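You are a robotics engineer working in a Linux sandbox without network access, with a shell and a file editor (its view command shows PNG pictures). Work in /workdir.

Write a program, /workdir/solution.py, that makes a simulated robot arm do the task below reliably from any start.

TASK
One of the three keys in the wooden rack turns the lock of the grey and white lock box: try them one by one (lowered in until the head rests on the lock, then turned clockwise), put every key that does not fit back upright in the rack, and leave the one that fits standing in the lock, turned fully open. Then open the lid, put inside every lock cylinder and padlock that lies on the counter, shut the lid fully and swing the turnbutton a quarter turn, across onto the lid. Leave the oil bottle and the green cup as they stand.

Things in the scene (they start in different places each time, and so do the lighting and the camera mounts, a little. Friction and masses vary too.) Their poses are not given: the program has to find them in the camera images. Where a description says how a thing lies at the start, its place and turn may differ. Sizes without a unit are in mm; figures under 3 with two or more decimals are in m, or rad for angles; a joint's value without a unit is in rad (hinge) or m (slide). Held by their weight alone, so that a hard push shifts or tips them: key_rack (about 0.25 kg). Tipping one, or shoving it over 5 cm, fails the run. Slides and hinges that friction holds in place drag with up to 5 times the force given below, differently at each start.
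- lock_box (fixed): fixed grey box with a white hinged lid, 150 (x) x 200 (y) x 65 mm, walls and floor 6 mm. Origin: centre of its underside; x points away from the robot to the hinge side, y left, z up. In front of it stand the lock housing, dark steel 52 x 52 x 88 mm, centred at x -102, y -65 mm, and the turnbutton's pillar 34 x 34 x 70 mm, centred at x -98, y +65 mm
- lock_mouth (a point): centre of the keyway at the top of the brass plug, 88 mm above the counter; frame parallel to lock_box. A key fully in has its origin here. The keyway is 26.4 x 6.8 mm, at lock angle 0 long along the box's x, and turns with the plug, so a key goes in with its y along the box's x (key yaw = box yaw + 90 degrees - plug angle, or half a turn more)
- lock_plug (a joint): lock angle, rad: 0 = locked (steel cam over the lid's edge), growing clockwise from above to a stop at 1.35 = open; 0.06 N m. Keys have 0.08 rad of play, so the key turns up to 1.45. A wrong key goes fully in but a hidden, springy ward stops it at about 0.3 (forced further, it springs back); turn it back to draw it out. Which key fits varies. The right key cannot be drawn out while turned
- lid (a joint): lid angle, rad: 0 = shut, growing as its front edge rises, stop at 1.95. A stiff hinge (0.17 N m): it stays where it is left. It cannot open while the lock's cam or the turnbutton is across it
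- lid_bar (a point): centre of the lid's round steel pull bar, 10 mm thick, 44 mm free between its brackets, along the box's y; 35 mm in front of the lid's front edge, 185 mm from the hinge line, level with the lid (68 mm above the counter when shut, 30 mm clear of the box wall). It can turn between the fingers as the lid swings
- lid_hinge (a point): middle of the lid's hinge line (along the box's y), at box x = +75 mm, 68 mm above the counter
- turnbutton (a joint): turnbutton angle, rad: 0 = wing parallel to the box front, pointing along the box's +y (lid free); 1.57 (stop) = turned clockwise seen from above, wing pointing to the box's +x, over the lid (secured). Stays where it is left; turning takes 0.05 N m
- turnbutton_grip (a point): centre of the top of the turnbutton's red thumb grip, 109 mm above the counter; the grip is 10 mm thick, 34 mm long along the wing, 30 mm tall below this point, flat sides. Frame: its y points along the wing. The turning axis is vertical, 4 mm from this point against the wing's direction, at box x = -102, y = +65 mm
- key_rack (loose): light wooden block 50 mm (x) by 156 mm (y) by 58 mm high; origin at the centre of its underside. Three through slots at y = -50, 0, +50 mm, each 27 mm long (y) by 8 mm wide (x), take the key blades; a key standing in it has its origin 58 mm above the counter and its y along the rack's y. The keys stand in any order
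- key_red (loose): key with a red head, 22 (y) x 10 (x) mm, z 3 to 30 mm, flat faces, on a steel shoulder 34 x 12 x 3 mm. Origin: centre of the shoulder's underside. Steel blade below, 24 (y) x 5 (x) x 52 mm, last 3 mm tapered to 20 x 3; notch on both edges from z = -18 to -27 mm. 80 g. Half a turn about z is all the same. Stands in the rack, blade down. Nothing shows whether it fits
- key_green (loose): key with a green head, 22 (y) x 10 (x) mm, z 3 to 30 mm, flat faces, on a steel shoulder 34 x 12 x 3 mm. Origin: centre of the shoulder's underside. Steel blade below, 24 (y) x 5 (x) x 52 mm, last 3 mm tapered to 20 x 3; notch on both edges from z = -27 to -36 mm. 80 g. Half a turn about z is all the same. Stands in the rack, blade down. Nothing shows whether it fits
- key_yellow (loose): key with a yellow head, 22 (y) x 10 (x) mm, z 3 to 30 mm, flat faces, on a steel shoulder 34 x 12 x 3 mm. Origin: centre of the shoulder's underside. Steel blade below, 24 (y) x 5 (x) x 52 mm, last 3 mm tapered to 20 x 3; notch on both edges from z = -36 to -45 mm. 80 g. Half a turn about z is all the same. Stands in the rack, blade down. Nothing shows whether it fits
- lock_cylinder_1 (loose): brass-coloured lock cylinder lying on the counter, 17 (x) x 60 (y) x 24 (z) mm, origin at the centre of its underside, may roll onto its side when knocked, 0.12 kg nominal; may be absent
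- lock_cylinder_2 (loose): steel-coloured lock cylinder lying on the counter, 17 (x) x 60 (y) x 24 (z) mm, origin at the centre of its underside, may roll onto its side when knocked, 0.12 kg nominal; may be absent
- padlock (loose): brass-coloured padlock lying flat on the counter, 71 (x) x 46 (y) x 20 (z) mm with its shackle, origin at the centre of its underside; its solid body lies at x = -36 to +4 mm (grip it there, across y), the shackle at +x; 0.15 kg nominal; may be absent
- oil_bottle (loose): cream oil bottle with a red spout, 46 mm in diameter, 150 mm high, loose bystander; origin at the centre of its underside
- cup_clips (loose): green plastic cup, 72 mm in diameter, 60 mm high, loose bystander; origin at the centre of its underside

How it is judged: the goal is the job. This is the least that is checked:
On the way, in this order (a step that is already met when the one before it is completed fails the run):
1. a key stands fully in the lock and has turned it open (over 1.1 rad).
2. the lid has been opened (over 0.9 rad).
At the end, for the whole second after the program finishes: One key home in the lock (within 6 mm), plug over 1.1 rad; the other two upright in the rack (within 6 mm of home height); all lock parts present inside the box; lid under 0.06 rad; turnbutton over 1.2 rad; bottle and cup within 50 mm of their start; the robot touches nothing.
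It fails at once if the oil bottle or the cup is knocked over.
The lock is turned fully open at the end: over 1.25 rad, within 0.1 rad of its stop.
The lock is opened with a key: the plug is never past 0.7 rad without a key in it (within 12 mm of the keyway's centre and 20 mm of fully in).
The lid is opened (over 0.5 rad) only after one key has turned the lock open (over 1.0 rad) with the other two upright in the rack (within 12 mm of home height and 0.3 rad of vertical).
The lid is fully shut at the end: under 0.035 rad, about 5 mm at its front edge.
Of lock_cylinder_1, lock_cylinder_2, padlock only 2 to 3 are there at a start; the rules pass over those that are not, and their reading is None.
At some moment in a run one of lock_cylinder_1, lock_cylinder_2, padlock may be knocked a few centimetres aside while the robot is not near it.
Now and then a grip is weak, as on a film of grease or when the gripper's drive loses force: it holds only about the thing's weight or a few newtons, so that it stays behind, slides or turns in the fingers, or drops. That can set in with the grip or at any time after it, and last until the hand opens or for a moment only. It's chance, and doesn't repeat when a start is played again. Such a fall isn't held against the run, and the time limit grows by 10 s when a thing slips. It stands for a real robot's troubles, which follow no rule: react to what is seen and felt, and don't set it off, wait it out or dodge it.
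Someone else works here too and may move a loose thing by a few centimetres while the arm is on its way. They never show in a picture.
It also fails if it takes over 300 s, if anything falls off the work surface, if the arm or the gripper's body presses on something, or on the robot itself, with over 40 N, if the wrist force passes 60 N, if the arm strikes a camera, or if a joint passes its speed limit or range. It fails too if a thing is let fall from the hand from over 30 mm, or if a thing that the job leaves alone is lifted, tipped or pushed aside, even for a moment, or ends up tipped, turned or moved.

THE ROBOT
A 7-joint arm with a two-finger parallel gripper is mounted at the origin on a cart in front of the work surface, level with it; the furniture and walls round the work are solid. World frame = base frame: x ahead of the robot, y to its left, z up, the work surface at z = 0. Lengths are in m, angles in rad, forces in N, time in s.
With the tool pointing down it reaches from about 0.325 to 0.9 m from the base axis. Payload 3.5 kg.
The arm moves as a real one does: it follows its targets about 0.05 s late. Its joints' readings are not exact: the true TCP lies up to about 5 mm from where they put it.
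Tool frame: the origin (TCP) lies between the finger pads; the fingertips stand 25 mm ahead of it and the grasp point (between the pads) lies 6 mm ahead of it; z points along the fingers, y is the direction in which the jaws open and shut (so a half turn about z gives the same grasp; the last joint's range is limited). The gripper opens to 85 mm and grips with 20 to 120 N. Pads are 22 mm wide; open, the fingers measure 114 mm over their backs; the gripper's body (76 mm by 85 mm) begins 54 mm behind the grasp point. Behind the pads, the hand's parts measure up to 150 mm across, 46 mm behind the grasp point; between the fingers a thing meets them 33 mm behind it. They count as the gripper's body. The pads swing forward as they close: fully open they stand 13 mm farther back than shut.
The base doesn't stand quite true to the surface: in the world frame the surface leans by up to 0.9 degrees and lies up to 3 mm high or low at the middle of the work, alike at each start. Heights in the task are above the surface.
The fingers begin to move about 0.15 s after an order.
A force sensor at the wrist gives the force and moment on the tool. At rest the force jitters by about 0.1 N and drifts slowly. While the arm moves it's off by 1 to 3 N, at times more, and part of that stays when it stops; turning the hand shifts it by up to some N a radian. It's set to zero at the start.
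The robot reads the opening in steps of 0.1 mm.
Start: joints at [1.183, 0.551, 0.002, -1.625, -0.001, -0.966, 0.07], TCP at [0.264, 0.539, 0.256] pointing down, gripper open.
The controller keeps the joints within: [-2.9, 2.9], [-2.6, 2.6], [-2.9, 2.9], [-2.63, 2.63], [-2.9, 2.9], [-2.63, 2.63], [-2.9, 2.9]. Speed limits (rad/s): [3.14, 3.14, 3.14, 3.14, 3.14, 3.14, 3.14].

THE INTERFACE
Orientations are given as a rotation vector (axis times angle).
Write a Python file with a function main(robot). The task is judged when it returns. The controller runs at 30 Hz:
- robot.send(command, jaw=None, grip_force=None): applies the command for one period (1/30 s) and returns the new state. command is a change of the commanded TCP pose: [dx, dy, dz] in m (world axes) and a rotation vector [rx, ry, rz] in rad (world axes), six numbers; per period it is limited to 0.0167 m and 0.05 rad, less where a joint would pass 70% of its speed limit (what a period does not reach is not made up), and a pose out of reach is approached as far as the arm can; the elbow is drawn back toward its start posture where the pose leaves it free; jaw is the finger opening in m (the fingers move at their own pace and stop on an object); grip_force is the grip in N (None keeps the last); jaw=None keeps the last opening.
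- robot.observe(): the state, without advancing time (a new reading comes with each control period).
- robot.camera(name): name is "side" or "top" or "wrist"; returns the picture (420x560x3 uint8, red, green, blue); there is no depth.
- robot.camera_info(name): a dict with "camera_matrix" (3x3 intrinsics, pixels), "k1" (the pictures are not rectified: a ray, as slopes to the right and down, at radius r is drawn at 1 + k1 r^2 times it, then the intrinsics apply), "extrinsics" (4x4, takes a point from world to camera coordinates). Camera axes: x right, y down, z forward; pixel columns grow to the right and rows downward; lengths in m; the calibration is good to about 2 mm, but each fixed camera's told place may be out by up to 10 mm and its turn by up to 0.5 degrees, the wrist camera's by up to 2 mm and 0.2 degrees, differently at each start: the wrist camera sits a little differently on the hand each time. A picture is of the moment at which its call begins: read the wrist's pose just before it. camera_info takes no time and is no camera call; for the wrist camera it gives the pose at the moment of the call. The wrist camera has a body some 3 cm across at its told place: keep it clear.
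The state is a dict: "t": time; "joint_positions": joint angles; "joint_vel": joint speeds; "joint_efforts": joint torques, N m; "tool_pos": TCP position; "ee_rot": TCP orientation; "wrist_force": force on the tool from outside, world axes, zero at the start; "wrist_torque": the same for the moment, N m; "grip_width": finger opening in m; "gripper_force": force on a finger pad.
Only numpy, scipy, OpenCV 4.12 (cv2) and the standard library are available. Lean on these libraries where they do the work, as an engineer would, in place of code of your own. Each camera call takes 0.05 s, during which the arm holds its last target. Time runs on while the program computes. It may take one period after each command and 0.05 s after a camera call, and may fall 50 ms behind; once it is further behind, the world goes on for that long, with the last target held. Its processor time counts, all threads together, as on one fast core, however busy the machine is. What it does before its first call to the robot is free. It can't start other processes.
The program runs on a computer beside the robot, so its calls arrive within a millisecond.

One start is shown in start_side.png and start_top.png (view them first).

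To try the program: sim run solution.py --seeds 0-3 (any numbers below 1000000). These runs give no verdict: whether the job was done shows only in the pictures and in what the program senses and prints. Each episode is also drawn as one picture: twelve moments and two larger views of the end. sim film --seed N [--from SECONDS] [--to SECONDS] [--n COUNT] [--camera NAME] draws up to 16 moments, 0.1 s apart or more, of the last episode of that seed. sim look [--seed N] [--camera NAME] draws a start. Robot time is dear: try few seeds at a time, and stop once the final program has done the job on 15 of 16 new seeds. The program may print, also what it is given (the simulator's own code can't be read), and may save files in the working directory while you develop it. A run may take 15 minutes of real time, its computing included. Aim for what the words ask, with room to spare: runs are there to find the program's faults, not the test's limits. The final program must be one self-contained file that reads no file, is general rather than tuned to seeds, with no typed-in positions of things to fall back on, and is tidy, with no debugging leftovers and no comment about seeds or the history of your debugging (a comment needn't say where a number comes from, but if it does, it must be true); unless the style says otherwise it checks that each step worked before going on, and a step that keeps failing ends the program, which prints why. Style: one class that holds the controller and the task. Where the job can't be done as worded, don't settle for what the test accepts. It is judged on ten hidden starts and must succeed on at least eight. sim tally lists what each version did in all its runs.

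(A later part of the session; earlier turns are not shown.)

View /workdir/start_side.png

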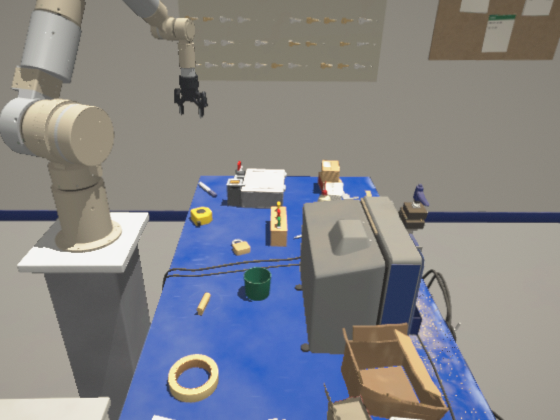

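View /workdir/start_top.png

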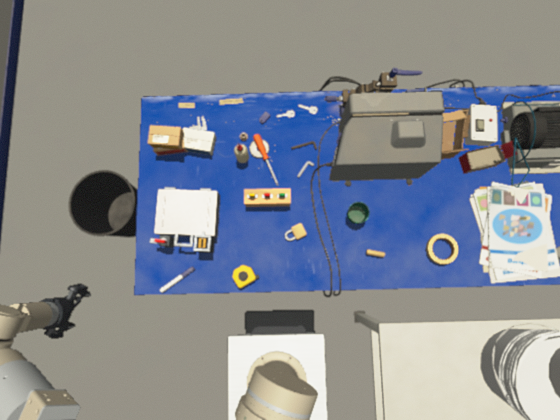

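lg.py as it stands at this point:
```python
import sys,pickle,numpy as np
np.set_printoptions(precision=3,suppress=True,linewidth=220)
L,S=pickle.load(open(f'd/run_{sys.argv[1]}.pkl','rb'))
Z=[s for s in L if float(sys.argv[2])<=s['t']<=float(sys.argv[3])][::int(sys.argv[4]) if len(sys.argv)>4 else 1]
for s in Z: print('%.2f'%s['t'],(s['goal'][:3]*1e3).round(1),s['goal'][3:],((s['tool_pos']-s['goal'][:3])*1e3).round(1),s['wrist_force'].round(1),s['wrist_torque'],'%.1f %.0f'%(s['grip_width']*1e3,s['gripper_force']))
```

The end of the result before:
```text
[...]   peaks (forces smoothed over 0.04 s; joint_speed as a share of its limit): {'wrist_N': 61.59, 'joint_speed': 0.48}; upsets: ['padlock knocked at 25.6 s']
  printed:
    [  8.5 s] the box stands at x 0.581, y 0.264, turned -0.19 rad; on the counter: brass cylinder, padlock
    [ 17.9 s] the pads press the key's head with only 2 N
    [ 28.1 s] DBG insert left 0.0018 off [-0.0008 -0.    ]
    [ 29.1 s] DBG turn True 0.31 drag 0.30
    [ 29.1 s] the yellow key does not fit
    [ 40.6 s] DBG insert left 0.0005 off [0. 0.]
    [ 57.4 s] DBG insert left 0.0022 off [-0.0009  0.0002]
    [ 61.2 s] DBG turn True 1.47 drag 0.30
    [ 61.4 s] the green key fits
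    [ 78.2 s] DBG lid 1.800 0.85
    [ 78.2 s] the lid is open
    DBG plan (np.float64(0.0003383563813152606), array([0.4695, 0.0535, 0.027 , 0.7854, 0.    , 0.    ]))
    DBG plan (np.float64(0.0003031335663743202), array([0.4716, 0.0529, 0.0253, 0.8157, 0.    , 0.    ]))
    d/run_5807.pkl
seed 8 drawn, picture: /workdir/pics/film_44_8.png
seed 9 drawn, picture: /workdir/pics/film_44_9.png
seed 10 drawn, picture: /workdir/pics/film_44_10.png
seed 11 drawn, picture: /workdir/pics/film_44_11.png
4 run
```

```bash
cd /workdir; python3 lg.py 5807 82.4 84 2;  python3 lg.py 5594 84 85.2 3; python3 - <<'E'
import pickle,cv2,numpy as np
ims=[]
for r,who,i in(('5594','pick_part',0),('5807','pick_part',0),('5616','view_rack',0),('5594','view_counter',0),('5807','view_counter',0),('5460','survey',0)):
  L,S=pickle.load(open(f'd/run_{r}.pkl','rb')); im=[s for s in S if s[2]==who][i][3][0][...,::-1]
  if who in('view_counter','survey'): im=cv2.resize(im[150:300,130:330],(560,420),interpolation=cv2.INTER_CUBIC)
  if who=='view_rack': im=cv2.resize(im[90:300,130:410],(560,420),interpolation=cv2.INTER_CUBIC)
  ims.append(im)
cv2.imwrite('m.png',np.vstack([np.hstack(ims[:3]),np.hstack(ims[3:])]))
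E
```

View /workdir/m.png

```text
82.40 [469.5  53.5 155.3] [0.785 0.    0.   ] [-0.1  0.  -0. ] [-0.8  0.2  0.5] [0.029 0.01  0.004] 84.9 0
82.47 [469.5  53.5 155.3] [0.785 0.    0.   ] [-0.1 -0.  -0.1] [-0.6 -0.3  0.2] [0.005 0.011 0.003] 84.9 0
82.58 [469.7  53.5 154.9] [0.788 0.    0.   ] [-0.3 -0.1  0.3] [-0.3  0.3  0.3] [ 0.009  0.009 -0.001] 84.9 0
82.65 [470.5  53.2 152.6] [0.801 0.    0.   ] [-1.1  0.1  2.2] [-0.9  0.4  1. ] [0.013 0.042 0.007] 84.9 0
82.72 [471.4  52.9 150.4] [0.813 0.    0.   ] [-0.6  0.1  2.3] [-0.1 -0.2  0.7] [ 0.006 -0.002  0.011] 83.7 0
82.78 [471.6  52.9 150. ] [0.816 0.    0.   ] [-0.1 -0.1 -0.2] [-0.4 -0.4 -0.1] [-0.002 -0.008  0.009] 75.1 0
82.85 [471.6  52.9 146.9] [0.816 0.    0.   ] [-0.1 -0.1  2. ] [-1.3  0.1  0.7] [ 0.007  0.052 -0.002] 65.8 0
82.92 [471.6  52.9 138.6] [0.816 0.    0.   ] [1.8 0.1 7.8] [-0.7  0.4  2.7] [ 0.022 -0.014  0.004] 60.1 0
82.98 [471.6  52.9 126.7] [0.816 0.    0.   ] [ 2.   0.  10.9] [-2.1  1.2  1.7] [0.016 0.012 0.004] 60.1 0
83.05 [471.6  52.9 112.5] [0.816 0.    0.   ] [ 1.3 -0.  11.5] [-0.9 -0.2 -0.3] [0.007 0.015 0.002] 60.1 0
83.12 [471.6  52.9  97.6] [0.816 0.    0.   ] [ 0.8  0.  10.9] [-0.9  1.  -1.1] [0.02  0.005 0.005] 60.1 0
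83.18 [471.6  52.9  83.4] [0.816 0.    0.   ] [ 0.2 -0.1  9.2] [ 0.6 -0.7 -0.5] [0.01  0.01  0.009] 60.1 0
83.25 [471.6  52.9  71.5] [0.816 0.    0.   ] [-0.4 -0.2  6.5] [-0.7  0.5 -1.4] [0.014 0.001 0.004] 60.1 0
84.01 [522.1  70.1  60.4] [-0.291  0.     0.   ] [-0.1 -0.   0.9] [-1.3  4.1  0.3] [ 0.003  0.026 -0.033] 60.1 0
84.11 [522.1  70.1  57.4] [-0.291  0.     0.   ] [0.7 0.1 2.4] [-1.3  4.2  0.1] [ 0.011 -0.01  -0.027] 60.1 0
84.21 [522.1  70.1  54.4] [-0.291  0.     0.   ] [0.1 0.1 1.7] [-1.7  3.8 -0.1] [ 0.011  0.024 -0.034] 60.1 0
84.31 [522.1  70.1  51.4] [-0.291  0.     0.   ] [-0.1 -0.   1.3] [-0.9  4.2  0.5] [ 0.011  0.024 -0.031] 60.1 0
84.41 [522.1  70.1  48.4] [-0.291  0.     0.   ] [-0.1 -0.   1.2] [-0.7  4.   0.2] [ 0.016  0.015 -0.032] 60.1 0
84.51 [522.1  70.1  45.4] [-0.291  0.     0.   ] [-0.  -0.   1.2] [-0.8  4.3  0.5] [ 0.01   0.013 -0.037] 60.1 0
84.61 [522.1  70.1  42.4] [-0.291  0.     0.   ] [-0.  -0.   1.2] [-0.6  4.2  0.4] [ 0.017  0.013 -0.03 ] 60.1 0
84.71 [522.1  70.1  42.6] [-0.291  0.     0.   ] [ 0.1  0.1 -0.4] [-3.8  5.5 15.8] [0.997 0.374 0.148] 60.1 6
84.81 [522.1  70.1  42.8] [-0.291  0.     0.   ] [ 0.1  0.  -0.2] [-2.6  4.9  8. ] [0.542 0.172 0.051] 60.1 3
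84.91 [522.1  70.1  43.2] [-0.291  0.     0.   ] [ 0.   0.  -0.5] [-1.6  4.5  5.4] [0.348 0.108 0.019] 60.1 2
85.01 [522.1  70.1  43.7] [-0.291  0.     0.   ] [-0.  -0.  -0.7] [-1.3  4.1  2.4] [ 0.18   0.039 -0.014] 60.1 1
85.11 [522.1  70.1  45.7] [-0.291  0.     0.   ] [-0.1 -0.1 -2.2] [-0.6  4.3 -0.4] [ 0.014  0.002 -0.03 ] 60.1 0
```

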